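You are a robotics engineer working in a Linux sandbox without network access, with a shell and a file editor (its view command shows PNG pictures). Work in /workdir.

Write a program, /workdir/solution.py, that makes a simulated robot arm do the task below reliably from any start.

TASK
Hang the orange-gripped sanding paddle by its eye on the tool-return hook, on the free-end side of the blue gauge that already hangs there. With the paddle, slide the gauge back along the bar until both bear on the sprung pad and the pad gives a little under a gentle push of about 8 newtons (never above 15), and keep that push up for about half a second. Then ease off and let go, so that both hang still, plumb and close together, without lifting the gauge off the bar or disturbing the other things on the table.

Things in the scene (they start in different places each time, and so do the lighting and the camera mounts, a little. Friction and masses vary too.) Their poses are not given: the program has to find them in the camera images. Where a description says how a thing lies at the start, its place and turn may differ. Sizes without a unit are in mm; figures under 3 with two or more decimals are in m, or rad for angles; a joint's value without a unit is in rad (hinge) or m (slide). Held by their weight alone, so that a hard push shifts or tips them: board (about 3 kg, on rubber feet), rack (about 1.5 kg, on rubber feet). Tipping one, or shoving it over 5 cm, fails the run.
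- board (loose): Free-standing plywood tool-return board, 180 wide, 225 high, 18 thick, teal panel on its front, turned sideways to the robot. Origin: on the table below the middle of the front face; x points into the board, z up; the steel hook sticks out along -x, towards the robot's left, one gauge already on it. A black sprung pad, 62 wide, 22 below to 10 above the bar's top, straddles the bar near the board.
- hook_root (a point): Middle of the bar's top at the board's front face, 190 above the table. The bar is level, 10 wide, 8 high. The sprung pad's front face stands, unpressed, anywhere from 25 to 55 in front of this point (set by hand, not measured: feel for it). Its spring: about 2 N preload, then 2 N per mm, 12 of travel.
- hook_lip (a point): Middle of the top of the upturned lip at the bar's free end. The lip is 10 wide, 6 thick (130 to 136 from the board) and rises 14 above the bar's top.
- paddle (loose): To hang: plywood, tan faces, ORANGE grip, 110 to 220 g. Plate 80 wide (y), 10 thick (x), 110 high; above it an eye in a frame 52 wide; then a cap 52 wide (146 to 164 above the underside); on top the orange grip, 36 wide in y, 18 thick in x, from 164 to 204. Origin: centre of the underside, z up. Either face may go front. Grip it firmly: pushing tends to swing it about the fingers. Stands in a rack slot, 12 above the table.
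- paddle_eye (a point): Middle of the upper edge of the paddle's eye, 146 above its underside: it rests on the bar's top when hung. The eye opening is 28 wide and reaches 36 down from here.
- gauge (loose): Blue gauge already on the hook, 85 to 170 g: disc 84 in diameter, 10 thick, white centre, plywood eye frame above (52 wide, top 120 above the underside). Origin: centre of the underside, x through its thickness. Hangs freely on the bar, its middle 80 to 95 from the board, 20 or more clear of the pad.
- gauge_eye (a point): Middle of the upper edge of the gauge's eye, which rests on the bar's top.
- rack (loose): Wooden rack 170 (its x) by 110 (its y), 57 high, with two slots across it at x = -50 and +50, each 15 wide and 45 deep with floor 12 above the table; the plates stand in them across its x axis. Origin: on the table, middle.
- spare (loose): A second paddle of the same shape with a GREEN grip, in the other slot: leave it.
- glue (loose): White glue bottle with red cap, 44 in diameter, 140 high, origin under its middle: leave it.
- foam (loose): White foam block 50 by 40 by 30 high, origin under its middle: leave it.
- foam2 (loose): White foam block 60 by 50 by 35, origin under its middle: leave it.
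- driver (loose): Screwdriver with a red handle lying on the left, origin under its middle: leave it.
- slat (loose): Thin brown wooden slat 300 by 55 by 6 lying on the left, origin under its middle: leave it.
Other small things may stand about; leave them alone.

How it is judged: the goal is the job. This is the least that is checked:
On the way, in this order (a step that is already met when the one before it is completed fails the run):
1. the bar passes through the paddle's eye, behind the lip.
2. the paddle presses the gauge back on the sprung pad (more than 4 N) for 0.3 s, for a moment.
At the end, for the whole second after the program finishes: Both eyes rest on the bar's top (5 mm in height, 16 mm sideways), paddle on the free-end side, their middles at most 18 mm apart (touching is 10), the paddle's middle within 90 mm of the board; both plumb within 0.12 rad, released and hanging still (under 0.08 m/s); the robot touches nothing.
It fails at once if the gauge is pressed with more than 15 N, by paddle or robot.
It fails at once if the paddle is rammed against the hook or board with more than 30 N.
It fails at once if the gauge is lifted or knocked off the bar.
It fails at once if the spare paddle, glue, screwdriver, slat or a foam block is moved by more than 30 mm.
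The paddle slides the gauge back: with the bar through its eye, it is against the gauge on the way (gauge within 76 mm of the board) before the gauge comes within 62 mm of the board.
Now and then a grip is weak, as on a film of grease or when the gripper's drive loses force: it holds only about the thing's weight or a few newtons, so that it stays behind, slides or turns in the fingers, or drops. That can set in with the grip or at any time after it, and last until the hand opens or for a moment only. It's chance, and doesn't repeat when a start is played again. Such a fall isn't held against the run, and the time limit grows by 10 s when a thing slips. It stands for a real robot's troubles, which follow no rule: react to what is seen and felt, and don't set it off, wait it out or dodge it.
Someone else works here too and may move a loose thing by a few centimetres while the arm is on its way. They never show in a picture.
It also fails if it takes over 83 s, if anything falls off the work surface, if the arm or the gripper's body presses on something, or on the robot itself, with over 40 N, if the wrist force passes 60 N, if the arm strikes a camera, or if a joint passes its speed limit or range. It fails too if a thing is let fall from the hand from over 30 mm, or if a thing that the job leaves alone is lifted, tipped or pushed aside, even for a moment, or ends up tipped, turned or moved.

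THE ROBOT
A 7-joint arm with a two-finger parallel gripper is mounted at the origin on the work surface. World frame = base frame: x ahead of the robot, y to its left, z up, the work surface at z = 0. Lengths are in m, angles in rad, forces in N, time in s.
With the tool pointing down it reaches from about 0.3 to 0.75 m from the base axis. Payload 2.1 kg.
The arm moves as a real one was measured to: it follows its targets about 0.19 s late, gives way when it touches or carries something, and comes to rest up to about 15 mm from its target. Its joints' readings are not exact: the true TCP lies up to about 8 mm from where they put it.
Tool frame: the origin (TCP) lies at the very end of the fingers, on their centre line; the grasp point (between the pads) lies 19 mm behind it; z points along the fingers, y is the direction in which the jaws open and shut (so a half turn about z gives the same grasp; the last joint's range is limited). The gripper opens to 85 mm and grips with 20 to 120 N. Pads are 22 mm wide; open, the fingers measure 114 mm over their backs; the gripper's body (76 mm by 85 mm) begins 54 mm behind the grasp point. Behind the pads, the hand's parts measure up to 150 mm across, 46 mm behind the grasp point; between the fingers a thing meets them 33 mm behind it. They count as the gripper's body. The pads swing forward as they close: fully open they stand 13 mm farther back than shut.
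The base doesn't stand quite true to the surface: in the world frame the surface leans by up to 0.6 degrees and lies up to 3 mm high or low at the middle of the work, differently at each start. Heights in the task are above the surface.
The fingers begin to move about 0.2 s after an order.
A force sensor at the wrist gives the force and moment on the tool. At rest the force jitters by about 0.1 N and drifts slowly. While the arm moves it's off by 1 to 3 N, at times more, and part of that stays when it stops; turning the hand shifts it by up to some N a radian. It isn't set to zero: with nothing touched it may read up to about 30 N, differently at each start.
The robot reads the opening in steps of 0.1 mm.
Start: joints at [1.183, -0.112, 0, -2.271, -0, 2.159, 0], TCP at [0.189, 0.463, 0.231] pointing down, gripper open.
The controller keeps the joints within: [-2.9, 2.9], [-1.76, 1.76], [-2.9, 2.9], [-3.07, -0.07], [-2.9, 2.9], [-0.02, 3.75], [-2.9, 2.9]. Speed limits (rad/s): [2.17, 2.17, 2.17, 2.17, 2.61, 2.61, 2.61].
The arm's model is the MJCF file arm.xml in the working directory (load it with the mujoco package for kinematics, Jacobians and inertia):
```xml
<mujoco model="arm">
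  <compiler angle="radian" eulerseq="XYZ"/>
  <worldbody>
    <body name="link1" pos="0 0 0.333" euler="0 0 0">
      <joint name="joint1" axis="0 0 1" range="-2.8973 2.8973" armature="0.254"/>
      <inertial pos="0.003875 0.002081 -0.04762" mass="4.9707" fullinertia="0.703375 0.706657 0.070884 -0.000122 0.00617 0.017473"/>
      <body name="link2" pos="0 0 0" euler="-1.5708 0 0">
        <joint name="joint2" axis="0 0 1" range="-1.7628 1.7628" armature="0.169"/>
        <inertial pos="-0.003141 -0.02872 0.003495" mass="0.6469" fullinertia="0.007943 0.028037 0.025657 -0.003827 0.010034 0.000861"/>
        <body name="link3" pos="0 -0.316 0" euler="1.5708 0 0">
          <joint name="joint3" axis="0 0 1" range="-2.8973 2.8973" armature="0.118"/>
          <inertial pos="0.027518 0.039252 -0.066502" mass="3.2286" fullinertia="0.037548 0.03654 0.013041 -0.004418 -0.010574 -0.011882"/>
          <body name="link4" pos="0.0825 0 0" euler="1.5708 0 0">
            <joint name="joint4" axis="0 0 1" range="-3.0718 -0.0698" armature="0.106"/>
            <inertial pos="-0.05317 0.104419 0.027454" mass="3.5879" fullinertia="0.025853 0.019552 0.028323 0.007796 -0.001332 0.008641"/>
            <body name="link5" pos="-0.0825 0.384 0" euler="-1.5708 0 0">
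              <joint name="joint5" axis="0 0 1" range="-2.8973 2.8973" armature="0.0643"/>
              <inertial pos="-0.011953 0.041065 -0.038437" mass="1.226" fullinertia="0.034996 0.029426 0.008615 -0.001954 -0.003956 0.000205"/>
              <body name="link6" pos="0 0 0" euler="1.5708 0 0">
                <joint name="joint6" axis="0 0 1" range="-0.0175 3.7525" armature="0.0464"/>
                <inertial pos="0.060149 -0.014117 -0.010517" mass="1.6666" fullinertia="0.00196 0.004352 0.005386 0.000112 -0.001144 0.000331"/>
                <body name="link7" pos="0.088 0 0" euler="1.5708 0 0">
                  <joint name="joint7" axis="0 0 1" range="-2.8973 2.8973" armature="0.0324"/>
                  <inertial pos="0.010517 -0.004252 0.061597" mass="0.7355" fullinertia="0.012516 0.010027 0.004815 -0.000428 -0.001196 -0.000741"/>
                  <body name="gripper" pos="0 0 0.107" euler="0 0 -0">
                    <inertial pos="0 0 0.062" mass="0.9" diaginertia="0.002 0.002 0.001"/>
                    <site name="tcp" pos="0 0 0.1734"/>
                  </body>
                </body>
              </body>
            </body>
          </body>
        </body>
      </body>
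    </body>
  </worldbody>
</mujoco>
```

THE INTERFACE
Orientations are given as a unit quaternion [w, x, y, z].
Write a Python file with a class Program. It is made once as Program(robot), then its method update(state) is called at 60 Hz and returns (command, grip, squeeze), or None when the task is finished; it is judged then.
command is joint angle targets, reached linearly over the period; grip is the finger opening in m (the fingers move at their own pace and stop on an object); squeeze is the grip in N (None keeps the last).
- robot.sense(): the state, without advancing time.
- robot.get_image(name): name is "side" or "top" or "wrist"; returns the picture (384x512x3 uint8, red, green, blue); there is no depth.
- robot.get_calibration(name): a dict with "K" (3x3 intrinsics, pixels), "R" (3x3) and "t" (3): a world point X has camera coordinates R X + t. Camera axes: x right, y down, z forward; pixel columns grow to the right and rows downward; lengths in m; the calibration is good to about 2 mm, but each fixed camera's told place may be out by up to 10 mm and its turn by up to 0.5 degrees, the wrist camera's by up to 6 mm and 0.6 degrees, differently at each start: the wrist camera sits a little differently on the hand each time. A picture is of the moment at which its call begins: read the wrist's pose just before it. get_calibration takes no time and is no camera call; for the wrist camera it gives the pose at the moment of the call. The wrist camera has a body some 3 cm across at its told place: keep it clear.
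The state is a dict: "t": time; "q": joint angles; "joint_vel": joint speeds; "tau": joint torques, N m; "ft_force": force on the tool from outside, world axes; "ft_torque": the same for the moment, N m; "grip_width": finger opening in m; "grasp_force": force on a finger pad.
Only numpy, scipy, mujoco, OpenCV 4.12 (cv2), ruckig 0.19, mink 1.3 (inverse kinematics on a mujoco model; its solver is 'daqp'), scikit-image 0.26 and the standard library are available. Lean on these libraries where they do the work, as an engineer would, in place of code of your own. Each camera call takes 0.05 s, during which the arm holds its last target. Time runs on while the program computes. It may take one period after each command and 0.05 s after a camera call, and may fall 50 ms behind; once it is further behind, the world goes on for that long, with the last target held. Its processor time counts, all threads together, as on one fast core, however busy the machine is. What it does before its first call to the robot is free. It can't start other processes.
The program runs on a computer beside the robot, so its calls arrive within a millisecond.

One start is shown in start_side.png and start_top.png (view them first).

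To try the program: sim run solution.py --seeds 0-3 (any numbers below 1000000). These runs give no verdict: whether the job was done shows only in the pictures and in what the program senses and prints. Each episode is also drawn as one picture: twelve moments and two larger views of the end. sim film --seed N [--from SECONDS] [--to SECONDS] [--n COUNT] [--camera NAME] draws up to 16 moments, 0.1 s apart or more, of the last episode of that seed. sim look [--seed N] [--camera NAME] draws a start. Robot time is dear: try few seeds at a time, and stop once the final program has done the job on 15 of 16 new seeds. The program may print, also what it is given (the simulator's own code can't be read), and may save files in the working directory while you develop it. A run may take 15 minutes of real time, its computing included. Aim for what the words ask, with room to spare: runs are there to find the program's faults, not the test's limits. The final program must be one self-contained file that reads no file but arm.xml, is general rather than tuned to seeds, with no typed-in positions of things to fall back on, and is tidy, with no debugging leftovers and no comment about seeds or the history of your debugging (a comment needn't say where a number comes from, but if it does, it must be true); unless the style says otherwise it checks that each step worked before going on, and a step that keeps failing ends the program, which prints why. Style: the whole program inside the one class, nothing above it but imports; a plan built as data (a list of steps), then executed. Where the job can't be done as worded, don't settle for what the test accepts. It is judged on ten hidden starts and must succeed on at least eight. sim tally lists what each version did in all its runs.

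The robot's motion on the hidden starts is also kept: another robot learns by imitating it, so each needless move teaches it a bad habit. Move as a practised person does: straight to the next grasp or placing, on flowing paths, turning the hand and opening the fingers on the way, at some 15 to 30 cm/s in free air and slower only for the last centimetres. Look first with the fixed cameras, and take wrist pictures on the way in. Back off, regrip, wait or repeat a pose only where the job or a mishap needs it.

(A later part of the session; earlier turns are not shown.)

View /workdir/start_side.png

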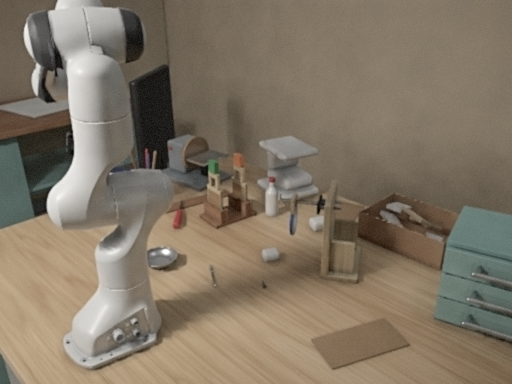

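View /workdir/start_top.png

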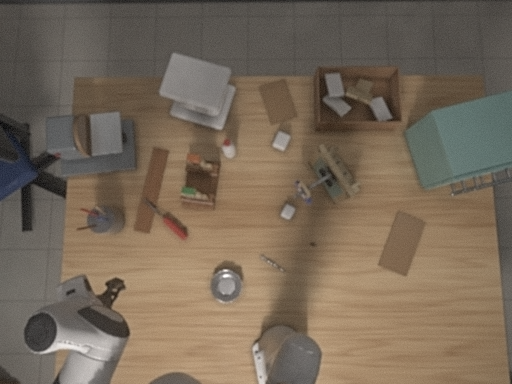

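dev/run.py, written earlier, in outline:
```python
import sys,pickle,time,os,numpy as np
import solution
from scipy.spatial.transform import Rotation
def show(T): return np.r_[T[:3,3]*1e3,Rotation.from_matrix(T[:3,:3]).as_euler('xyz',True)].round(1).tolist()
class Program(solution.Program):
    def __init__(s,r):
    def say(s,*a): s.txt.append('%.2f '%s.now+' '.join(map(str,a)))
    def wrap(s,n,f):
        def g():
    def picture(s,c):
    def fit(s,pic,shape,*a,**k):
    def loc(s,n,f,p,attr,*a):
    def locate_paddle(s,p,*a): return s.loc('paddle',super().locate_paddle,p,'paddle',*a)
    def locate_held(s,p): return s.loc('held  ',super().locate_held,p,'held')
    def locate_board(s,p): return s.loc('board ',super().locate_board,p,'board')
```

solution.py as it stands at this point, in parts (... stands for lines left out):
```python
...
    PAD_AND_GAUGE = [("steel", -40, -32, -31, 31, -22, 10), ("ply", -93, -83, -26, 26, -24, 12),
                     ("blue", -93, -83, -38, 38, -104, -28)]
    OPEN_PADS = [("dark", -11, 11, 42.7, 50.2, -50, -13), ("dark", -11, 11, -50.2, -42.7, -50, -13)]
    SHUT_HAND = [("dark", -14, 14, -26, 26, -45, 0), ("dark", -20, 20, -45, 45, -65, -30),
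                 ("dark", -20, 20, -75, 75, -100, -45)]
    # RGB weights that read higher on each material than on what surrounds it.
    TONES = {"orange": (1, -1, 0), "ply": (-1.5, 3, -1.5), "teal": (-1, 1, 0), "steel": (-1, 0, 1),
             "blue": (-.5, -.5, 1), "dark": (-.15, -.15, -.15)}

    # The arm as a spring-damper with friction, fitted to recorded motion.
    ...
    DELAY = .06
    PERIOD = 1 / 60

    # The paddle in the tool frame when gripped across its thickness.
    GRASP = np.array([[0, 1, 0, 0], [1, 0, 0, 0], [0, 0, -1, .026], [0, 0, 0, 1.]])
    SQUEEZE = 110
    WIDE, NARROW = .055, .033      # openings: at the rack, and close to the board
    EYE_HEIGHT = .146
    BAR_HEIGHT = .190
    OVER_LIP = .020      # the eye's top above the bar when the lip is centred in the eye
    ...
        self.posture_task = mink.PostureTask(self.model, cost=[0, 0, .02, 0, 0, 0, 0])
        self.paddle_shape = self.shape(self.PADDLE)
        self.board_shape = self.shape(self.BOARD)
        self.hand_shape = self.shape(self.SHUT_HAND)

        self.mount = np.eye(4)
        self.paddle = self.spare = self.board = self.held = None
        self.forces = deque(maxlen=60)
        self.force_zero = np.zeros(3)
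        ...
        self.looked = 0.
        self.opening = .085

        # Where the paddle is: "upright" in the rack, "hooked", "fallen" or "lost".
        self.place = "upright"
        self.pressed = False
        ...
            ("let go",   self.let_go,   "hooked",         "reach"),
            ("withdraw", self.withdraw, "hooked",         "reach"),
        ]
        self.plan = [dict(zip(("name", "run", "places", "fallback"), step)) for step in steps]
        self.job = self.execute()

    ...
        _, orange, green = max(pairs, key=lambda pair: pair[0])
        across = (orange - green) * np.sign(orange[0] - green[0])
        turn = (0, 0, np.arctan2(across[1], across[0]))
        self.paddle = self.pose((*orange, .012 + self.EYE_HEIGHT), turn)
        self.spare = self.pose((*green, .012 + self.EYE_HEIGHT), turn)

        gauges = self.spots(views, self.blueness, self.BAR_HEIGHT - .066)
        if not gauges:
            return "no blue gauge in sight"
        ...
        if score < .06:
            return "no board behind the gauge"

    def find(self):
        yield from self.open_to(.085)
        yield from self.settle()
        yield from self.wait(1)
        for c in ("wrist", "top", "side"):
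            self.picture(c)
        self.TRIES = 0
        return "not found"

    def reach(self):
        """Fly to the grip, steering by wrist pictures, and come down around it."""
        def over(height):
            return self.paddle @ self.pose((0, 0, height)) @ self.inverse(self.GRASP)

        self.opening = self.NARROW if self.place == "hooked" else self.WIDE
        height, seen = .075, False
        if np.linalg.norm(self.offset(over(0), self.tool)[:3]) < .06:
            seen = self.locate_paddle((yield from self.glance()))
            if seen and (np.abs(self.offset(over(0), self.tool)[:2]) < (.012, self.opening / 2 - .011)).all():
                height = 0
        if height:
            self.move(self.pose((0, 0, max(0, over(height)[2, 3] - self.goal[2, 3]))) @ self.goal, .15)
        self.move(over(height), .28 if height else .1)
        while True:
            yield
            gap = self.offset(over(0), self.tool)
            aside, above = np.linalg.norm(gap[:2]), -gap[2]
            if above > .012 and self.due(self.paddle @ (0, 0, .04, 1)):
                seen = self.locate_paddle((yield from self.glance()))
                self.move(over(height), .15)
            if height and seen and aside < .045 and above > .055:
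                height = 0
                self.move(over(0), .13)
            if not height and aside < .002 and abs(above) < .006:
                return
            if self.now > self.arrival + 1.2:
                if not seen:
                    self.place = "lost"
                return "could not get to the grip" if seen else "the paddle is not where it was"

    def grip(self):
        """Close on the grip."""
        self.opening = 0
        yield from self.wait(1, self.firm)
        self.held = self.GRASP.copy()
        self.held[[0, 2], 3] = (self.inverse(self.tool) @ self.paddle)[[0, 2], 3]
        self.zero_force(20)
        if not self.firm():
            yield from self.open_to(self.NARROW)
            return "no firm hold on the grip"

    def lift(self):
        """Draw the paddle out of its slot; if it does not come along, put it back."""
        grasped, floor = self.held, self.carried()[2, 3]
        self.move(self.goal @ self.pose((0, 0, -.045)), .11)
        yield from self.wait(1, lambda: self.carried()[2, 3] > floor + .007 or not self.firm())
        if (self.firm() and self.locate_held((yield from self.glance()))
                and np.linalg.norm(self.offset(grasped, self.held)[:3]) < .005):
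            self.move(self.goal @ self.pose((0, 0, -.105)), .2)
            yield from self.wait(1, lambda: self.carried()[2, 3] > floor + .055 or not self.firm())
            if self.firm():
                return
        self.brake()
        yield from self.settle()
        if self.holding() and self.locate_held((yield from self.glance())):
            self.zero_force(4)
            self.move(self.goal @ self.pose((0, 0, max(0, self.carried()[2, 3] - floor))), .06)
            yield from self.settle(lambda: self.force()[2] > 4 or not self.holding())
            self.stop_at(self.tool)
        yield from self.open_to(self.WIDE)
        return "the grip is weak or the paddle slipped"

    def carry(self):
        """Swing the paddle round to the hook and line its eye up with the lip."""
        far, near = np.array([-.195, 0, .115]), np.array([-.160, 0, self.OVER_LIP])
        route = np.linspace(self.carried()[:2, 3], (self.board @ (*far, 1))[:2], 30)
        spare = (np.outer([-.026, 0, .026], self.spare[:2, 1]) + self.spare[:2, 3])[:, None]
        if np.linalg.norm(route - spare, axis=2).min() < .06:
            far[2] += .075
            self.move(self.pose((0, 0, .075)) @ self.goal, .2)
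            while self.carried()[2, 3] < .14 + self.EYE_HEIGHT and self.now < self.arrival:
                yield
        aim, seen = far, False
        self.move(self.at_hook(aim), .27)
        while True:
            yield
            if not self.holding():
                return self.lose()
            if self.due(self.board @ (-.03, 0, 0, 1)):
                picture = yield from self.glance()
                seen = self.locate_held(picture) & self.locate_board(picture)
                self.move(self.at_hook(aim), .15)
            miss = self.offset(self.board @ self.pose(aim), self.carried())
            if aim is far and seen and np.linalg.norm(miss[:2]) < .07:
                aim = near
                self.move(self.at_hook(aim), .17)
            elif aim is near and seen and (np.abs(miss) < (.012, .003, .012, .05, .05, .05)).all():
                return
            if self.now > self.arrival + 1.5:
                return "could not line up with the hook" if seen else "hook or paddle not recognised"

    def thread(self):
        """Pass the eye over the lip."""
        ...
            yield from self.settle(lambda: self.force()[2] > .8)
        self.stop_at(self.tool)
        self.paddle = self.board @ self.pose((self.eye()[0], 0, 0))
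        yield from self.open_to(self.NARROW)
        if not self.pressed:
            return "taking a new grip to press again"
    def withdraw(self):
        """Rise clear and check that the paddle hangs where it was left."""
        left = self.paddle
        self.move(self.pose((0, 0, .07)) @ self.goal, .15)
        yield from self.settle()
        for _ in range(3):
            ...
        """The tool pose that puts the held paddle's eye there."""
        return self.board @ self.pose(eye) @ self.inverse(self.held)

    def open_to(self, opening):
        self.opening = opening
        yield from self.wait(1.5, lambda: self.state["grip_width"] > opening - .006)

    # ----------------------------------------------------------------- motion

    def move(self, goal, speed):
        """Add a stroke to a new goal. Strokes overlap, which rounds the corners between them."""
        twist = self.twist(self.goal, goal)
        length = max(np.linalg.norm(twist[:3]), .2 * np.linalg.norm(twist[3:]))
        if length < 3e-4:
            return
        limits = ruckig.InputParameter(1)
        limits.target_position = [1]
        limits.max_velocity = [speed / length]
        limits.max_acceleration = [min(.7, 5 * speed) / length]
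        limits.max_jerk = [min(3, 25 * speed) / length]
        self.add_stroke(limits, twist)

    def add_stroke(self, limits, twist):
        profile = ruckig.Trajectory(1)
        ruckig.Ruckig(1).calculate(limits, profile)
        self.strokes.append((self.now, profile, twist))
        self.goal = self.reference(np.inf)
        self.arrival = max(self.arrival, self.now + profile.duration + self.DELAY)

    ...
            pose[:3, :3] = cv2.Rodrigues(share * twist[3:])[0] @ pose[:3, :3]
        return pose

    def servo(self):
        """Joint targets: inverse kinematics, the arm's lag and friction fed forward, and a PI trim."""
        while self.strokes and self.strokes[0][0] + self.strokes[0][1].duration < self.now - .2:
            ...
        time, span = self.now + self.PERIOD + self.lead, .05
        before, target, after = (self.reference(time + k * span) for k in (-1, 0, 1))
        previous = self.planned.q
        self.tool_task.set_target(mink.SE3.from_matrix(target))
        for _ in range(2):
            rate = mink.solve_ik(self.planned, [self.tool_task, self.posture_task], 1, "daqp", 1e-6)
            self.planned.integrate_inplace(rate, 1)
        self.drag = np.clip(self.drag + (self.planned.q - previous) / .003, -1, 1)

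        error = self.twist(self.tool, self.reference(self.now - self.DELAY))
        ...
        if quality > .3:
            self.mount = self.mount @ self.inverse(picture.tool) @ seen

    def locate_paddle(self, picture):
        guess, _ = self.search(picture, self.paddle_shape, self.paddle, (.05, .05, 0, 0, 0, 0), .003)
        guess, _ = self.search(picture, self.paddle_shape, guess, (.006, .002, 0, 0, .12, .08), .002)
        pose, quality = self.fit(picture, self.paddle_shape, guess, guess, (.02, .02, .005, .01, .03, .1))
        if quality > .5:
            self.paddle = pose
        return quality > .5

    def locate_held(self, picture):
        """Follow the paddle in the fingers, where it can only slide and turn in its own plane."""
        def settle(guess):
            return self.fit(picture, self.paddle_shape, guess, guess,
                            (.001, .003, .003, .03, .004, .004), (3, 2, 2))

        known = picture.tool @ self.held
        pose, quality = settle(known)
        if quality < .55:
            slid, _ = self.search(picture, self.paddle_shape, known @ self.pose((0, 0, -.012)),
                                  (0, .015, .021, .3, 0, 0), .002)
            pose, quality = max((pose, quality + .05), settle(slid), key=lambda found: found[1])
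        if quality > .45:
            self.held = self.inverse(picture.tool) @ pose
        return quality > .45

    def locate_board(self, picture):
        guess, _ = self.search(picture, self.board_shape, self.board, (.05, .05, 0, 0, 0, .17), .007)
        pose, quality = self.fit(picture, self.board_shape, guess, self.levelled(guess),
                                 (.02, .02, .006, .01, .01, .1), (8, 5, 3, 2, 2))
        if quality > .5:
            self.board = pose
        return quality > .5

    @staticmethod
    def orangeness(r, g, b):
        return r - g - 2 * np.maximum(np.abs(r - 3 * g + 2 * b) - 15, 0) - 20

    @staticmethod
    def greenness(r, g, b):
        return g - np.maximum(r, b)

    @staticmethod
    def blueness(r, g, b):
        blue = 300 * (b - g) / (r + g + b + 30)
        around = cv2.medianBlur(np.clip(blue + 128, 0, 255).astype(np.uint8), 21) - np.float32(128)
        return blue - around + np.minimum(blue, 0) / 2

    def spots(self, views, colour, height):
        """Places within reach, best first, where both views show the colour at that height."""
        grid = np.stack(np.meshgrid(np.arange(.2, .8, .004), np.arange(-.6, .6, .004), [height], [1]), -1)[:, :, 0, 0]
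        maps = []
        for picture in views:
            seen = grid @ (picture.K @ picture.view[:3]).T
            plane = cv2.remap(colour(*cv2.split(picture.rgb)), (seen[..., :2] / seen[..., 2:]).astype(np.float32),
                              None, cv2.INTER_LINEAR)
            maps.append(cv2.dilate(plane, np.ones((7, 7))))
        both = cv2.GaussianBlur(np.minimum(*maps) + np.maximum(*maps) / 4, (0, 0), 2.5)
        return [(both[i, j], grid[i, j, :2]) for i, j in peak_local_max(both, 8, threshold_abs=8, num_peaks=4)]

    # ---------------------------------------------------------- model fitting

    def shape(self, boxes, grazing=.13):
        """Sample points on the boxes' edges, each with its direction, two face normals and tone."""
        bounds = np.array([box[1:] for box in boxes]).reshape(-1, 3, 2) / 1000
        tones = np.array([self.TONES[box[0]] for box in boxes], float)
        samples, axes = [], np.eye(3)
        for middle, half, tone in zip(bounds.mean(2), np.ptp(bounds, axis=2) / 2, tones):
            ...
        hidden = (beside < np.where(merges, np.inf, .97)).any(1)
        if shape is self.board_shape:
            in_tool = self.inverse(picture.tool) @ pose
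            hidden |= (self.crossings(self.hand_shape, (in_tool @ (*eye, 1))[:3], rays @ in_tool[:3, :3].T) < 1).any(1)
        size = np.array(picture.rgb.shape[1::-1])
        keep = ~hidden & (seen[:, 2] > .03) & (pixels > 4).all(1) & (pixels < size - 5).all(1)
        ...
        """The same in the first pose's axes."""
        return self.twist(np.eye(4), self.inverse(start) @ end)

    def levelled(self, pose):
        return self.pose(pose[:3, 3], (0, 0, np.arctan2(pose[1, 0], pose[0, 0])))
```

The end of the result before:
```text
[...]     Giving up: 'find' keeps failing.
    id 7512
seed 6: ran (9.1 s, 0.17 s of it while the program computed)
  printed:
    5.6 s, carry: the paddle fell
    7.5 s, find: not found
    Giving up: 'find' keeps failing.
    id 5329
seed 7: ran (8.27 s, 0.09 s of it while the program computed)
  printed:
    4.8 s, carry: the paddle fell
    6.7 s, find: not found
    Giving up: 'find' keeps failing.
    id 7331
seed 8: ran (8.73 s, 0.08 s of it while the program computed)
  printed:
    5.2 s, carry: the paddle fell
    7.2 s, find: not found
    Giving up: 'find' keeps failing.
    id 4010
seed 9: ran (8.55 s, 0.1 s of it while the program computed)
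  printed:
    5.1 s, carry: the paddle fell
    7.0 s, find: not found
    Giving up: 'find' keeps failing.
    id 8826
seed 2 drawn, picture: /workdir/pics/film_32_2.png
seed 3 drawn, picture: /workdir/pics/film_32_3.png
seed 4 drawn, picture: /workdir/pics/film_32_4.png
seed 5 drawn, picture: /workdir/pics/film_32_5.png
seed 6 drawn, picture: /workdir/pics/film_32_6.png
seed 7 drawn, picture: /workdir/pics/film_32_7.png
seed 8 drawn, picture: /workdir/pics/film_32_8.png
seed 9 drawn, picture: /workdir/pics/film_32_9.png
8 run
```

```bash
cd /workdir; mkdir -p data/drop; for i in 5611 7634 8156 7512 5329 7331 4010 8826; do cp data/r/$i.pkl data/drop/; done; python - <<'E'
import pickle,glob,cv2,numpy as np
L=[]
for f in sorted(glob.glob('data/drop/*')):
    log,pics,txt=pickle.load(open(f,'rb')); print(f,[t for t in txt if 'DROP' in t])
    L.append(np.hstack([pics[-3]['rgb'],cv2.resize(pics[-2]['rgb'][90:282,130:386],(512,384))]))
cv2.imwrite('pics/z.png',np.vstack([np.hstack(L[i:i+2]) for i in range(0,8,2)])[...,::-1])
E
```

View /workdir/pics/z.png

```text
data/drop/4010.pkl ['4.97 DROP [485.5, 62.3, 308.1, -0.4, -0.1, -34.2]']
data/drop/5329.pkl ['5.33 DROP [549.4, 47.4, 303.6, -0.3, -0.2, -67.2]']
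data/drop/5611.pkl ['5.82 DROP [560.2, -64.4, 280.5, 0.2, 0.1, -84.7]']
data/drop/7331.pkl ['4.51 DROP [493.1, 192.6, 312.9, 0.5, -0.4, -14.0]']
data/drop/7512.pkl ['5.08 DROP [491.3, 125.3, 304.3, -0.1, 0.1, -66.1]']
data/drop/7634.pkl ['5.58 DROP [523.0, -14.9, 232.3, 0.8, -0.9, -70.5]']
data/drop/8156.pkl ['4.75 DROP [530.5, 157.8, 309.8, -0.2, -0.1, -33.3]']
data/drop/8826.pkl ['4.78 DROP [569.0, 98.7, 300.8, -0.7, -0.3, -36.5]']
```

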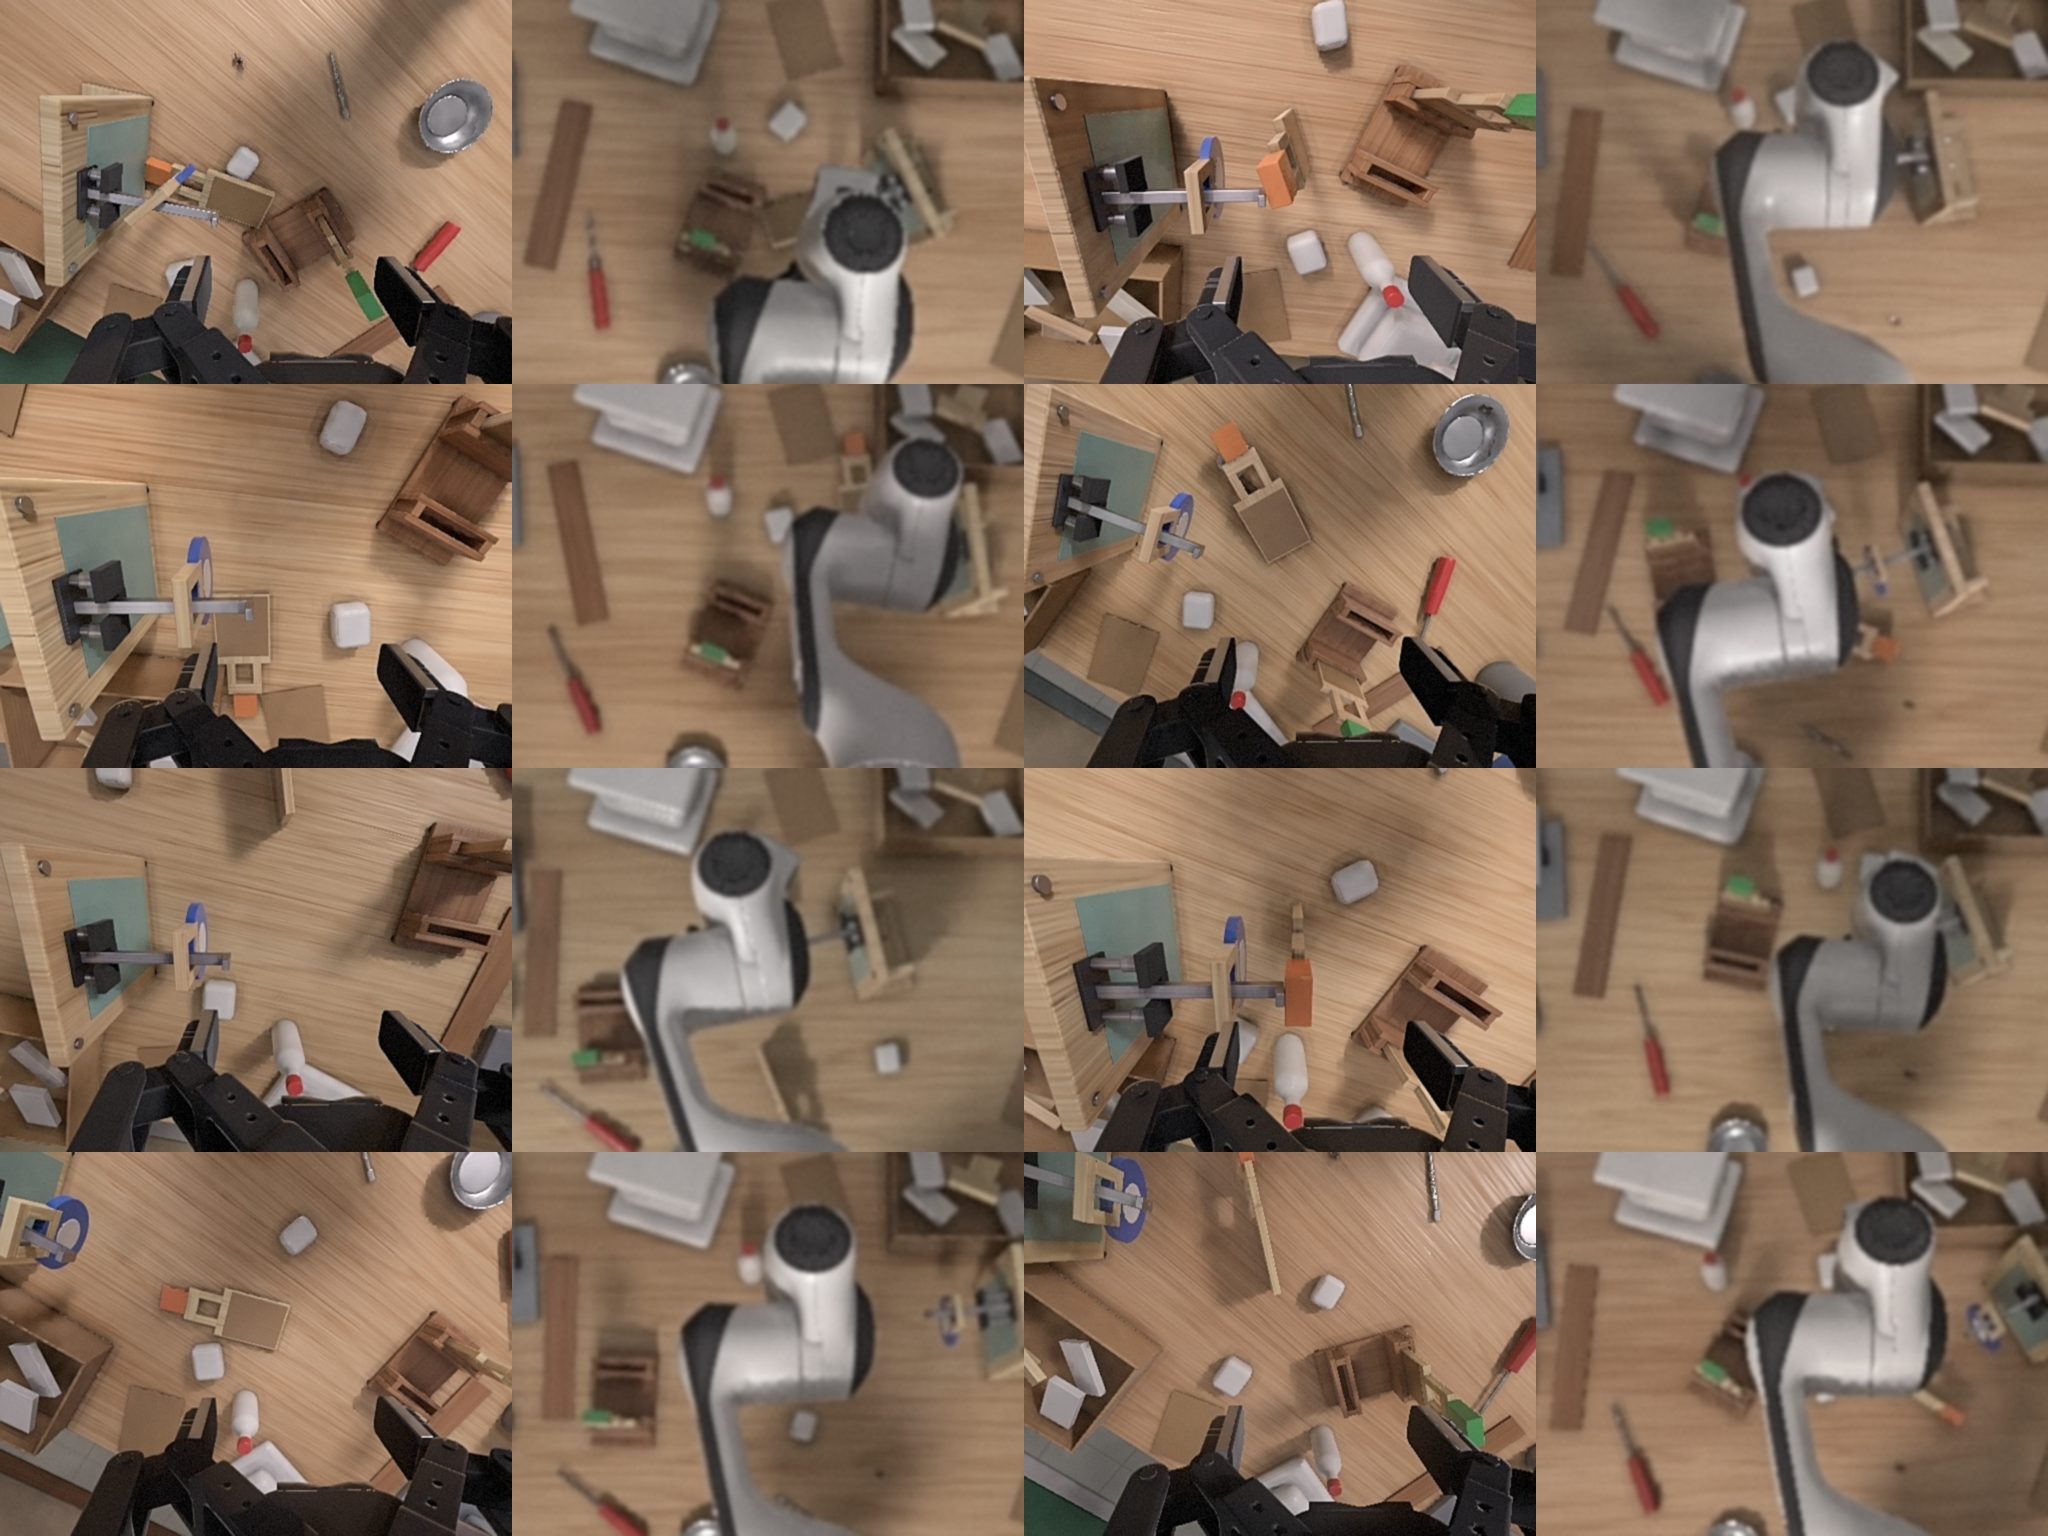

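```bash
cd /workdir; python - <<'E'
s=open('solution.py').read()
def rep(a,b):
    global s
    assert s.count(a)==1,(a,s.count(a)); s=s.replace(a,b)
def between(a,b,new):
    global s
    i=s.index(a); j=s.index(b,i); s=s[:i]+new+s[j:]
between("    SHUT_HAND =","    # RGB weights",'''    SHUT_FINGERS = [("dark", -14, 14, -26, 26, -45, 0), ("dark", -20, 20, -45, 45, -65, -30),
                    ("dark", -20, 20, -75, 75, -100, -45)]
    # Rough bounds for collision checks: knuckles, body, camera and wrist; the things around.
    HAND = [(None, -20, 20, -75, 75, -75, -55), (None, -38, 38, -43, 43, -175, -73),
            (None, -103, -63, 2, 42, -163, -123), (None, -55, 55, -55, 55, -330, -175)]
    BOARD_BACK = [(None, 18, 110, -90, 90, -190, -80)]
    RACK = [(None, -90, 90, -60, 60, -158, -100)]
    GLUE = [(None, -30, 30, -30, 30, 0, 145)]
''')
rep('''"dark": (-.15, -.15, -.15)}''','''"dark": (-.15, -.15, -.15), None: (0, 0, 0)}''')
rep("self.hand_shape = self.shape(self.SHUT_HAND)","self.finger_shape = self.shape(self.SHUT_FINGERS)")
rep("self.crossings(self.hand_shape","self.crossings(self.finger_shape")
between("    # The paddle in the tool frame when","    EYE_HEIGHT",'''    # How the paddle can come to rest: the height of its grip's middle, and its turn from upright.
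    RESTS = [("racked", .196, (0, 0, 0)), ("hooked", .228, (0, 0, 0)), ("fallen", .184, (0, 0, 0)),
             ("fallen", .009, (0, 1.55, 0)), ("fallen", .045, (0, 1.35, 0)), ("fallen", .04, (1.57, 0, 0))]
    GRIP_MIDDLE = np.array([0, 0, .038])
    SQUEEZE = 110
    WIDE, NARROW = .037, .015      # how much wider than the grip the jaws open: freely, and by the board
    ALOFT = .44          # a tool height at which the held paddle can turn above everything
''')
rep("self.paddle = self.spare = self.board = self.held = None","self.paddle = self.spare = self.rack = self.glue = self.board = self.held = None\n        self.grasp, self.span = self.make_grasp()\n        self.way_out = []")
between("        # Where the paddle is:","        self.plan = [dict",'''        self.place = "racked"
        self.pressed = False

        # A step runs if the paddle is in one of its places. It returns None, or what went wrong;
        # the plan then resumes at the step's fallback, or at "find" if the paddle is lost.
        steps = [
            ("survey",   self.survey,   "racked",               "survey"),
            ("find",     self.find,     "lost",                 "find"),
            ("go over",  self.go_over,  "fallen",               "find"),
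            ("reach",    self.reach,    "racked fallen hooked", "reach"),
            ("grip",     self.grip,     "racked fallen hooked", "reach"),
            ("lift",     self.lift,     "racked",               "reach"),
            ("right",    self.right,    "fallen",               "reach"),
            ("carry",    self.carry,    "held",                 "carry"),
            ("thread",   self.thread,   "held",                 "carry"),
            ("press",    self.press,    "hooked",               "let go"),
            ("let go",   self.let_go,   "hooked",               "reach"),
            ("withdraw", self.withdraw, "hooked",               "reach"),
        ]
''')
rep('''        gauges = self.spots''','''        self.rack = (self.paddle + self.spare) / 2
        caps = self.spots(views, self.redness, .133)
        self.glue = self.pose((*caps[0][1], 0)) if caps else None

        gauges = self.spots''')
between("    def find(self):","    def carry(self):",'''    def find(self):
        """Look for a lost paddle: from here, then from higher up."""
        yield from self.open_to(.085)
        yield from self.wait(.6)
        spot = self.paddle[:2, 3]
        for back in (None, .08, .22, -.1):
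            if back is not None:
                yield from self.swing_aloft(self.levelled(self.board, (*spot, self.ALOFT))
                                            @ self.pose((0, -back, 0)) @ self.inverse(self.make_grasp()[0]))
            yield from self.settle()
            if self.spot_paddle((yield from self.glance())):
                self.grasp, self.span = self.make_grasp()
                return
        return "the paddle is nowhere to be seen"

    def go_over(self):
        """Choose how to take the fallen paddle, and turn the hand to suit above it."""
        if not self.choose_grasp():
            self.place = "lost"
            return "no free and reachable grasp on the fallen paddle"
        self.opening = self.span + self.WIDE
        over = self.over_grip(.1)
        yield from self.swing_aloft(over)
        self.move(over, .2)
        yield from self.wait(self.arrival - self.now - .3)

    def reach(self):
        """Fly to the grip, steering by wrist pictures, and come down around it."""
        slack = self.NARROW if self.place == "hooked" else self.WIDE
        self.opening = self.span + slack
        height, seen = .075, False
        if np.linalg.norm(self.offset(self.over_grip(0), self.tool)[:3]) < .06:
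            seen = self.locate_paddle((yield from self.glance()))
            if seen and (np.abs(self.offset(self.over_grip(0), self.tool)[:2]) < (.012, slack / 2 - .002)).all():
                height = 0
        if height:
            rise = max(0, self.over_grip(height)[2, 3] - self.goal[2, 3])
            self.move(self.pose((0, 0, rise)) @ self.goal, .15)
            yield from self.settle(lambda: self.tool[2, 3] > self.over_grip(.04)[2, 3])
        self.move(self.over_grip(height), .28 if height else .1)
        while True:
            yield
            gap = self.offset(self.over_grip(0), self.tool)
            aside, above = np.linalg.norm(gap[:2]), -gap[2]
            if above > .012 and self.due(self.paddle @ (*self.GRIP_MIDDLE, 1)):
                seen = self.locate_paddle((yield from self.glance()))
                self.move(self.over_grip(height), .15)
            if height and seen and aside < (.045 if self.place == "racked" else .01) and above > .055:
                height = 0
                self.move(self.over_grip(0), .13)
            if not height and aside < .002 and abs(above) < .006:
                return
            if self.now > self.arrival + 1.2:
                self.place = "lost"
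                return "could not get to the grip" if seen else "the paddle is not where it was"

    def grip(self):
        """Close on the grip."""
        self.opening = 0
        yield from self.wait(1, self.firm)
        self.held = self.grasp.copy()
        self.held[[0, 2], 3] = (self.inverse(self.tool) @ self.paddle)[[0, 2], 3]
        self.zero_force(20)
        if not self.firm():
            yield from self.open_to(self.span + self.NARROW)
            return "no firm hold on the grip"

    def lift(self):
        """Draw the paddle out of its slot; if it does not come along, put it back."""
        grasped, floor = self.held, self.carried()[2, 3]
        self.move(self.goal @ self.pose((0, 0, -.045)), .11)
        yield from self.wait(1, lambda: self.carried()[2, 3] > floor + .007 or not self.firm())
        if (self.firm() and self.locate_held((yield from self.glance()))
                and np.linalg.norm(self.offset(grasped, self.held)[:3]) < .005):
            self.move(self.goal @ self.pose((0, 0, -.105)), .2)
            yield from self.wait(1, lambda: self.carried()[2, 3] > floor + .055 or not self.firm())
            if self.firm():
                self.place = "held"
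                return
        self.brake()
        yield from self.settle()
        if self.holding() and self.locate_held((yield from self.glance())):
            self.zero_force(4)
            self.move(self.goal @ self.pose((0, 0, max(0, self.carried()[2, 3] - floor))), .06)
            yield from self.settle(lambda: self.force()[2] > 4 or not self.holding())
            self.stop_at(self.tool)
        yield from self.open_to(self.span + self.WIDE)
        return "the grip is weak or the paddle slipped"

    def right(self):
        """Raise the fallen paddle clear of things and turn it upright in front of the hook."""
        for step in self.way_out:
            self.move(self.pose(step) @ self.goal, .15)
            yield from self.wait(self.arrival - self.now - .2, lambda: not self.holding())
        if self.holding():
            yield from self.swing_aloft(self.at_hook(self.FAR))
        if not self.holding():
            return self.lose()
        self.place = "held"

''')
between("        far, near = np.array","        aim, seen = far",'''        far, near = np.array(self.FAR), np.array(self.NEAR)
        route = np.linspace(self.carried()[:2, 3], (self.board @ (*far, 1))[:2], 30)
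        spare = (np.outer([-.026, 0, .026], self.spare[:2, 1]) + self.spare[:2, 3])[:, None]
        if np.linalg.norm(route - spare, axis=2).min() < .06:
            far[2] += .075
            self.move(self.pose((0, 0, max(0, self.at_hook(far)[2, 3] - self.goal[2, 3]))) @ self.goal, .2)
            yield from self.settle(lambda: self.carried()[2, 3] > .14 + self.EYE_HEIGHT)
''')
rep("    PUSH = 8.\n","    FAR, NEAR = (-.195, 0, .115), (-.160, 0, OVER_LIP)      # the eye's way in, from the hook's root\n    PUSH = 8.\n")
rep("yield from self.open_to(self.NARROW)\n        if not self.pressed","yield from self.open_to(self.span + self.NARROW)\n        if not self.pressed")
rep("self.move(self.pose((0, 0, .07)) @ self.goal, .15)","self.move(self.goal @ self.pose((0, 0, -.07)), .15)")
rep('''    def open_to(self''','''    def over_grip(self, height):
        return self.paddle @ self.inverse(self.grasp) @ self.pose((0, 0, -height))

    def open_to(self''')
rep('''    # ----------------------------------------------------------------- motion
''','''    # ----------------------------------------------------------------- grasps

    def make_grasp(self, quarters=0, tilt=0., depth=.012):
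        """The paddle in the tool frame and the width gripped. By default the hand comes from
        above and closes across the grip's thickness, where a push cannot swing the paddle."""
        above = self.pose(self.GRIP_MIDDLE, np.array([1, 1, 0]) * np.pi / np.sqrt(2))
        tool = (above @ self.pose((0, 0, 0), (0, 0, quarters * np.pi / 2))
                @ self.pose((0, 0, 0), (0, tilt, 0)) @ self.pose((0, 0, depth)))
        return self.inverse(tool), .036 if quarters % 2 else .018

    def choose_grasp(self):
        """The least tilted grasp on the fallen paddle that is free and reachable, there and at the hook."""
        options = []
        for face, quarters, tilt, depth in itertools.product(
                (0, np.pi), range(4), np.radians([0, 30, -30, 45, -45, 55, -55]), (.012, .001)):
            paddle = self.paddle @ self.pose((0, 0, 0), (0, 0, face))
            grasp, span = self.make_grasp(quarters, tilt, depth)
            take, hang = paddle @ self.inverse(grasp), self.board @ self.pose(self.NEAR) @ self.inverse(grasp)
            # A camera below the hand would have the paddle between it and the hook.
            if take[2, 2] < -.65 and hang[2, 0] < .1:
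                options.append((2 * take[2, 2] + hang[2, 2] - 10 * depth, paddle, grasp, span, take, hang))
        points = self.paddle_shape.samples[::3, 0]
        floor = min(.005, self.transform(self.paddle[None], points)[..., 2].min())
        for _, paddle, grasp, span, take, hang in sorted(options, key=lambda option: option[0]):
            hand = self.hand_points(span + self.WIDE)
            way_in = take @ self.pose(np.linspace((0, 0, 0), (0, 0, -.1), 8))
            along_bar = self.board @ self.pose(np.linspace(self.NEAR, (-.04, 0, 0), 6)) @ self.inverse(grasp)
            if (self.transform(way_in, hand)[..., 2].min() < floor + .002 or self.clearance(way_in, hand) < .004
                    or self.clearance(along_bar, self.hand_points(span)) < .004
                    or not (self.reachable(take) and self.reachable(hang))):
                continue
            load = np.vstack([self.hand_points(span), self.transform(grasp[None], points)[0]])
            needed = min(.01, self.clearance(take[None], load) - .001)
            for distance, heading in [(0, 0), *itertools.product((.05, .1, .15), np.arange(8) * np.pi / 4)]:
                way_out = [(0, 0, .04), (distance * np.cos(heading), distance * np.sin(heading), 0), (0, 0, .2)]
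                corners = np.cumsum([(0, 0, 0), *way_out], axis=0)
                path = np.linspace(corners[:-1], corners[1:], 10).reshape(-1, 3)
                if self.clearance(self.pose(path) @ take, load) > max(needed, 0):
                    self.paddle, self.grasp, self.span, self.way_out = paddle, grasp, span, way_out[:2]
                    return True
        return False

    def hand_points(self, opening):
        inner = 500 * opening
        fingers = [(None, -11, 11, inner, inner + 14, -55, 0), (None, -11, 11, -inner - 14, -inner, -55, 0)]
        return self.shape(self.HAND + fingers).samples[::2, 0]

    def clearance(self, poses, points):
        """The least distance from these tool points, at these tool poses, to the known things."""
        things = [(self.board, self.BOARD + self.PAD_AND_GAUGE + self.BOARD_BACK), (self.spare, self.PADDLE),
                  (self.rack, self.RACK), (self.glue, self.GLUE)]
        least = np.inf
        for pose, boxes in things:
            if pose is not None:
                local = self.transform(self.inverse(pose) @ poses, points).reshape(-1, 1, 3)
                low, high = self.bounds(boxes).transpose(2, 0, 1)
                least = min(least, np.linalg.norm(local - np.clip(local, low, high), axis=2).min())
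        return least

    def reachable(self, pose):
        """Whether the arm gets there clear of its joint limits and of a stretched-out wrist."""
        arm = mink.Configuration(self.model, np.array([np.arctan2(pose[1, 3], pose[0, 3]), .3, 0, -2, 0, 2.3,
                                                       np.clip(-self.wrist_turn(pose), -2.8, 2.8)]))
        self.solve(arm, pose, 15)
        low, high = self.model.jnt_range.T
        return (np.linalg.norm(self.tool_task.compute_error(arm)) < .002 and arm.q[5] < 3
                and (arm.q > low + .12).all() and (arm.q < high - .12).all())

    # ----------------------------------------------------------------- motion
''')
between("    def move(self, goal","        if length < 3e-4",'''    def move(self, goal, speed):
        """Add a stroke to a new goal. Strokes overlap, which rounds the corners between them."""
        self.move_by(self.twist(self.goal, goal), speed)

    def swing_aloft(self, goal):
        """Rise, then travel to above the goal, turning the way that keeps the last joint in range."""
        self.move(self.pose((0, 0, self.ALOFT - self.goal[2, 3])) @ self.goal, .25)
        yield from self.wait(self.arrival - self.now - .4)
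        goal = self.pose((0, 0, self.ALOFT - goal[2, 3])) @ goal
        turn = (self.wrist_turn(goal) + np.arctan2(goal[1, 3], goal[0, 3])
                - self.wrist_turn(self.goal) - np.arctan2(self.goal[1, 3], self.goal[0, 3]))
        self.move_by(np.array([0, 0, 0, 0, 0, turn]), .2)
        self.move(goal, .15)
        yield from self.wait(self.arrival - self.now - .3)

    def move_by(self, twist, speed):
        length = max(np.linalg.norm(twist[:3]), .2 * np.linalg.norm(twist[3:]))
''')
rep('''        self.tool_task.set_target(mink.SE3.from_matrix(target))
        for _ in range(2):
            rate = mink.solve_ik(self.planned, [self.tool_task, self.posture_task], 1, "daqp", 1e-6)
            self.planned.integrate_inplace(rate, 1)
''','''        self.solve(self.planned, target, 2)
''')
rep('''    def servo(self):''','''    def solve(self, arm, pose, rounds):
        self.tool_task.set_target(mink.SE3.from_matrix(pose))
        for _ in range(rounds):
            arm.integrate_inplace(mink.solve_ik(arm, [self.tool_task, self.posture_task], 1, "daqp", 1e-4), 1)

    def servo(self):''')
between("    def locate_paddle(self","    def locate_board(",'''    def locate_paddle(self, picture):
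        """Refresh the resting paddle's pose; standing in its slot it may lean."""
        up = np.eye(3)[np.abs(self.paddle[2, :3]).argmax()]
        level, lean = 1 - up, np.array([0, up[2], 0])
        guess, _ = self.search(picture, self.paddle_shape, self.paddle, (*.05 * level, 0, 0, 0), .003)
        guess, _ = self.search(picture, self.paddle_shape, guess, (*.004 * level, *(.08 * up + .12 * lean)), .002)
        pose, quality = self.fit(picture, self.paddle_shape, guess, guess,
                                 (*(.02 * level + .005 * up), *(.1 * up + .015 * level + .015 * lean)))
        if quality > .5:
            self.paddle = pose
        return quality > .5

    def spot_paddle(self, picture):
        """Find the paddle anywhere in a picture, trying each way it can rest on each orange patch."""
        orange = cv2.GaussianBlur(self.orangeness(*cv2.split(picture.rgb)), (0, 0), 3)
        _, _, sizes, centres = cv2.connectedComponentsWithStats((orange > max(25, .65 * orange.max())).astype(np.uint8))
        camera, found = self.inverse(picture.view), []
        for centre in centres[1:][np.argsort(-sizes[1:, cv2.CC_STAT_AREA])[:2]]:
            ray = camera[:3, :3] @ np.linalg.solve(picture.K, (*centre, 1))
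            for place, height, turn in self.RESTS:
                middle = camera[:3, 3] + ray * (height - camera[2, 3]) / ray[2]
                x, y, _ = self.offset(self.rack if place == "racked" else self.board, self.pose(middle))[:3]
                if (place == "racked" and max(abs(x), abs(y)) > .09
                        or place == "hooked" and (x < -.135 or abs(y) > .02)):
                    continue
                facing = self.levelled(self.rack if place == "racked" else self.board, middle)
                guesses = [facing @ self.pose((0, 0, 0), (0, 0, yaw)) @ self.pose((0, 0, 0), turn)
                           @ self.pose(-self.GRIP_MIDDLE) for yaw in (np.arange(0, 6.28, .1) if place == "fallen" else [0])]
                level = np.abs(guesses[0][2, :3]) < .5
                guess, _ = max((self.search(picture, self.paddle_shape, guess, (*.006 * level, 0, 0, 0), .003)
                                for guess in guesses), key=lambda result: result[1])
                pose, quality = self.fit(picture, self.paddle_shape, guess, guess, [.006] * 3 + [.05] * 3, (5, 3, 3, 2, 2))
                score = self.search(picture, self.paddle_shape, pose, [0] * 6, .002)[1]
                if quality > .55 and score > .3:
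                    found.append((quality + score + .2 * (place != "fallen"), place, pose))
        if found:
            _, self.place, self.paddle = max(found, key=lambda result: result[0])
        return bool(found)

    def locate_held(self, picture):
        """Follow the paddle in the fingers, where it can only slide and turn between the pads."""
        jaws = np.abs(self.grasp[1, :3]).round()
        free = 1 - jaws

        def refine(guess):
            return self.fit(picture, self.paddle_shape, guess, guess,
                            (*(.001 * jaws + .003 * free), *(.03 * jaws + .004 * free)), (3, 2, 2))

        known = picture.tool @ self.held
        pose, quality = refine(known)
        if quality < .6:
            slid, _ = self.search(picture, self.paddle_shape, known @ self.pose((0, 0, -.012)),
                                  (*free * (.015, .015, .021), *.3 * jaws), .0025)
            pose, quality = max((pose, quality + .03), refine(slid), key=lambda result: result[1])
        if quality > .5:
            self.held = self.inverse(picture.tool) @ pose
        return quality > .5

''')
rep("self.levelled(guess),","self.levelled(guess, guess[:3, 3]),")
rep('''    @staticmethod
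    def greenness''','''    @staticmethod
    def redness(r, g, b):
        return r - 2 * g + b - 10

    @staticmethod
    def greenness''')
rep("        bounds = np.array([box[1:] for box in boxes]).reshape(-1, 3, 2) / 1000\n","        bounds = self.bounds(boxes)\n")
i=s.index("    def levelled(")
s=s[:i]+'''    def levelled(self, pose, position):
        """An upright frame at the position, facing as the pose does."""
        return self.pose(position, (0, 0, np.arctan2(pose[1, 0], pose[0, 0])))

    @staticmethod
    def wrist_turn(tool):
        """The hand's turn about the vertical, counted from facing away from the base."""
        turn = np.arctan2(tool[1, 0] + tool[0, 1], tool[0, 0] - tool[1, 1]) - np.arctan2(tool[1, 3], tool[0, 3])
        return (turn + np.pi) % (2 * np.pi) - np.pi

    @staticmethod
    def transform(poses, points):
        return points @ poses[:, :3, :3].transpose(0, 2, 1) + poses[:, None, :3, 3]

    @staticmethod
    def bounds(boxes):
        return np.array([box[1:] for box in boxes]).reshape(-1, 3, 2) / 1000
'''
open('solution.py','w').write(s)
E
cat > dev/t5.py <<'E'
import sys,pickle,glob,time,cv2,numpy as np; sys.path[:0]=['.','dev']
from solution import Program; from run import show; from types import SimpleNamespace as NS
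def pic(p): return NS(rgb=p['rgb'].astype('f4'),K=p['K'],view=p['view'],tool=p['tool'])
def draw(S,p,shape,T,z=1):
    im=cv2.resize(p.rgb.astype('u1'),None,fx=z,fy=z)
    for u in S.outline(p,shape,T,True)[1]: cv2.circle(im,tuple(((u+.5)*z-.5).round().astype(int).tolist()),0,(0,255,0),-1)
    return im
if __name__=='__main__':
  L=[]
  for f in sorted(glob.glob('data/drop/*')):
    log,pics,txt=pickle.load(open(f,'rb')); S=Program(None); S.posture_task.set_target(log[0]['q']); it=iter([pic(pics[1]),pic(pics[2])]); S.picture=lambda c:next(it); S.calibrate_mount=lambda:iter(()); list(S.survey())
    S.board=log[-1]['board']; p=pic(pics[-3]); t=time.time(); of=S.fit
    def fit(*a):
        r=of(*a); print('      ',show(r[0]),round(r[1],2),round(float(S.search(p,S.paddle_shape,r[0],[0]*6,.002)[1]),2)); return r
    S.fit=fit
    ok=S.spot_paddle(p); print(f,ok,S.place,show(S.paddle),'glue',S.glue is not None and show(S.glue)[:2],round(time.time()-t,2)); L.append(draw(S,p,S.paddle_shape,S.paddle))
    if ok: t=time.time(); print('   grasp',S.choose_grasp(),show(np.linalg.inv(S.grasp)),S.span,np.round(S.way_out,2).tolist(),'take',show(S.over_grip(0)),round(time.time()-t,2))
  cv2.imwrite('pics/z.png',np.vstack([np.hstack(L[i:i+4]) for i in (0,4)])[...,::-1])
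E
OMP_NUM_THREADS=1 python dev/t5.py
```

View /workdir/pics/z.png

```text
       [470.0, -107.8, 146.8, -1.3, 1.2, 109.1] 0.22 0.24
       [546.8, -87.3, 3.7, 20.4, 86.8, -55.1] 0.53 0.38
       [537.0, -87.9, 37.3, -2.6, 75.5, -83.4] 0.4 0.33
       [532.2, -158.2, 40.3, 88.2, -0.2, 170.2] 0.22 0.31
data/drop/4010.pkl False racked [548.0, 116.0, 158.0, 0.0, 0.0, -20.6] glue [640.0, 128.0] 0.55
       [567.3, -7.4, 145.1, -0.5, -5.9, 114.1] 0.73 0.21
       [610.0, -47.6, 11.5, 144.0, 88.9, -124.8] 0.23 0.2
       [601.7, -48.1, 34.8, -2.5, 77.2, 81.7] 0.3 0.19
       [614.8, -41.7, 42.5, 88.5, 1.8, -172.9] 0.29 0.24
data/drop/5329.pkl False racked [580.0, 152.0, 158.0, 0.0, 0.0, -18.4] glue [704.0, 156.0] 0.57
       [668.7, -103.0, 144.9, -3.2, 1.3, 1.6] 0.28 0.11
       [774.4, -106.3, 8.7, 0.6, 89.4, 7.7] 0.86 0.36
       [768.5, -106.3, 23.6, 3.1, 77.1, 10.2] 0.67 0.3
       [837.4, -108.2, 41.7, 89.5, -0.6, -102.5] 0.17 0.24
data/drop/5611.pkl True fallen [774.4, -106.3, 8.7, 0.6, 89.4, 7.7] glue [700.0, 160.0] 0.54
   grasp False [0.0, -0.0, 26.0, 180.0, 0.0, 90.0] 0.018 [] take [800.2, -103.1, 8.9, -90.6, -0.0, 97.1] 0.06
       [442.4, -42.2, 147.6, 2.2, -3.2, 68.6] 0.34 0.19
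       [402.6, -68.2, 6.5, 29.1, 89.5, 7.9] 0.33 0.29
       [423.1, -106.3, 34.1, 2.3, 77.7, 68.8] 0.35 0.31
       [404.9, -86.2, 40.1, 88.2, 1.5, 109.0] 0.2 0.28
data/drop/7331.pkl False racked [484.0, 272.0, 158.0, 0.0, 0.0, 10.9] glue [688.0, 176.0] 0.51
data/drop/7512.pkl False racked [472.0, 344.0, 158.0, 0.0, 0.0, 4.8] glue [700.0, 176.0] 0.0
       [532.2, -32.8, 143.6, 0.6, 2.2, -69.5] 0.85 0.41
       [622.8, -29.9, 2.2, -39.8, 88.8, 68.3] 0.37 0.2
       [608.5, -33.6, 34.7, -2.5, 79.2, 107.4] 0.29 0.18
       [590.1, -42.4, 38.5, 91.1, 0.1, 171.1] 0.28 0.19
data/drop/7634.pkl True fallen [532.2, -32.8, 143.6, 0.6, 2.2, -69.5] glue [692.0, 28.0] 0.6
   grasp True [0.0, -0.0, 26.0, 180.0, 0.0, 0.0] 0.036 [[0.0, 0.0, 0.04], [0.0, 0.0, 0.0]] take [532.3, -33.9, 169.6, -179.4, 2.2, -69.5] 0.06
       [575.8, -75.4, 145.9, -1.7, -2.3, 27.2] 0.33 0.13
       [607.9, -55.3, 9.1, 42.9, 85.4, -28.0] 0.93 0.37
       [603.2, -54.1, 28.4, 10.6, 78.9, -61.7] 0.81 0.39
       [611.9, -50.6, 40.7, 86.2, -1.2, -0.5] 0.36 0.27
data/drop/8156.pkl True fallen [607.9, -55.3, 9.1, 42.9, 85.4, -28.0] glue [692.0, 116.0] 0.55
   grasp False [0.0, -0.0, 26.0, 180.0, 0.0, 90.0] 0.018 [] take [616.3, -79.8, 10.7, -93.4, -3.2, 19.2] 0.04
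       [444.1, -176.9, 146.4, -0.1, 0.1, 140.2] 0.57 0.47
       [392.8, -250.6, 9.7, -16.7, 88.7, 41.9] 0.69 0.47
       [400.9, -236.4, 35.7, -2.6, 77.3, 55.8] 0.43 0.2
       [448.3, -177.1, 44.2, 89.8, -1.5, -36.2] 0.85 0.53
data/drop/8826.pkl True fallen [448.3, -177.1, 44.2, 89.8, -1.5, -36.2] glue [684.0, 208.0] 0.56
   grasp True [-0.0, 9.8, 31.1, 180.0, 55.0, -90.0] 0.018 [[0.0, 0.0, 0.04], [0.0, 0.0, 0.0]] take [430.1, -202.4, 34.5, 178.2, -34.8, 54.9] 0.06
```

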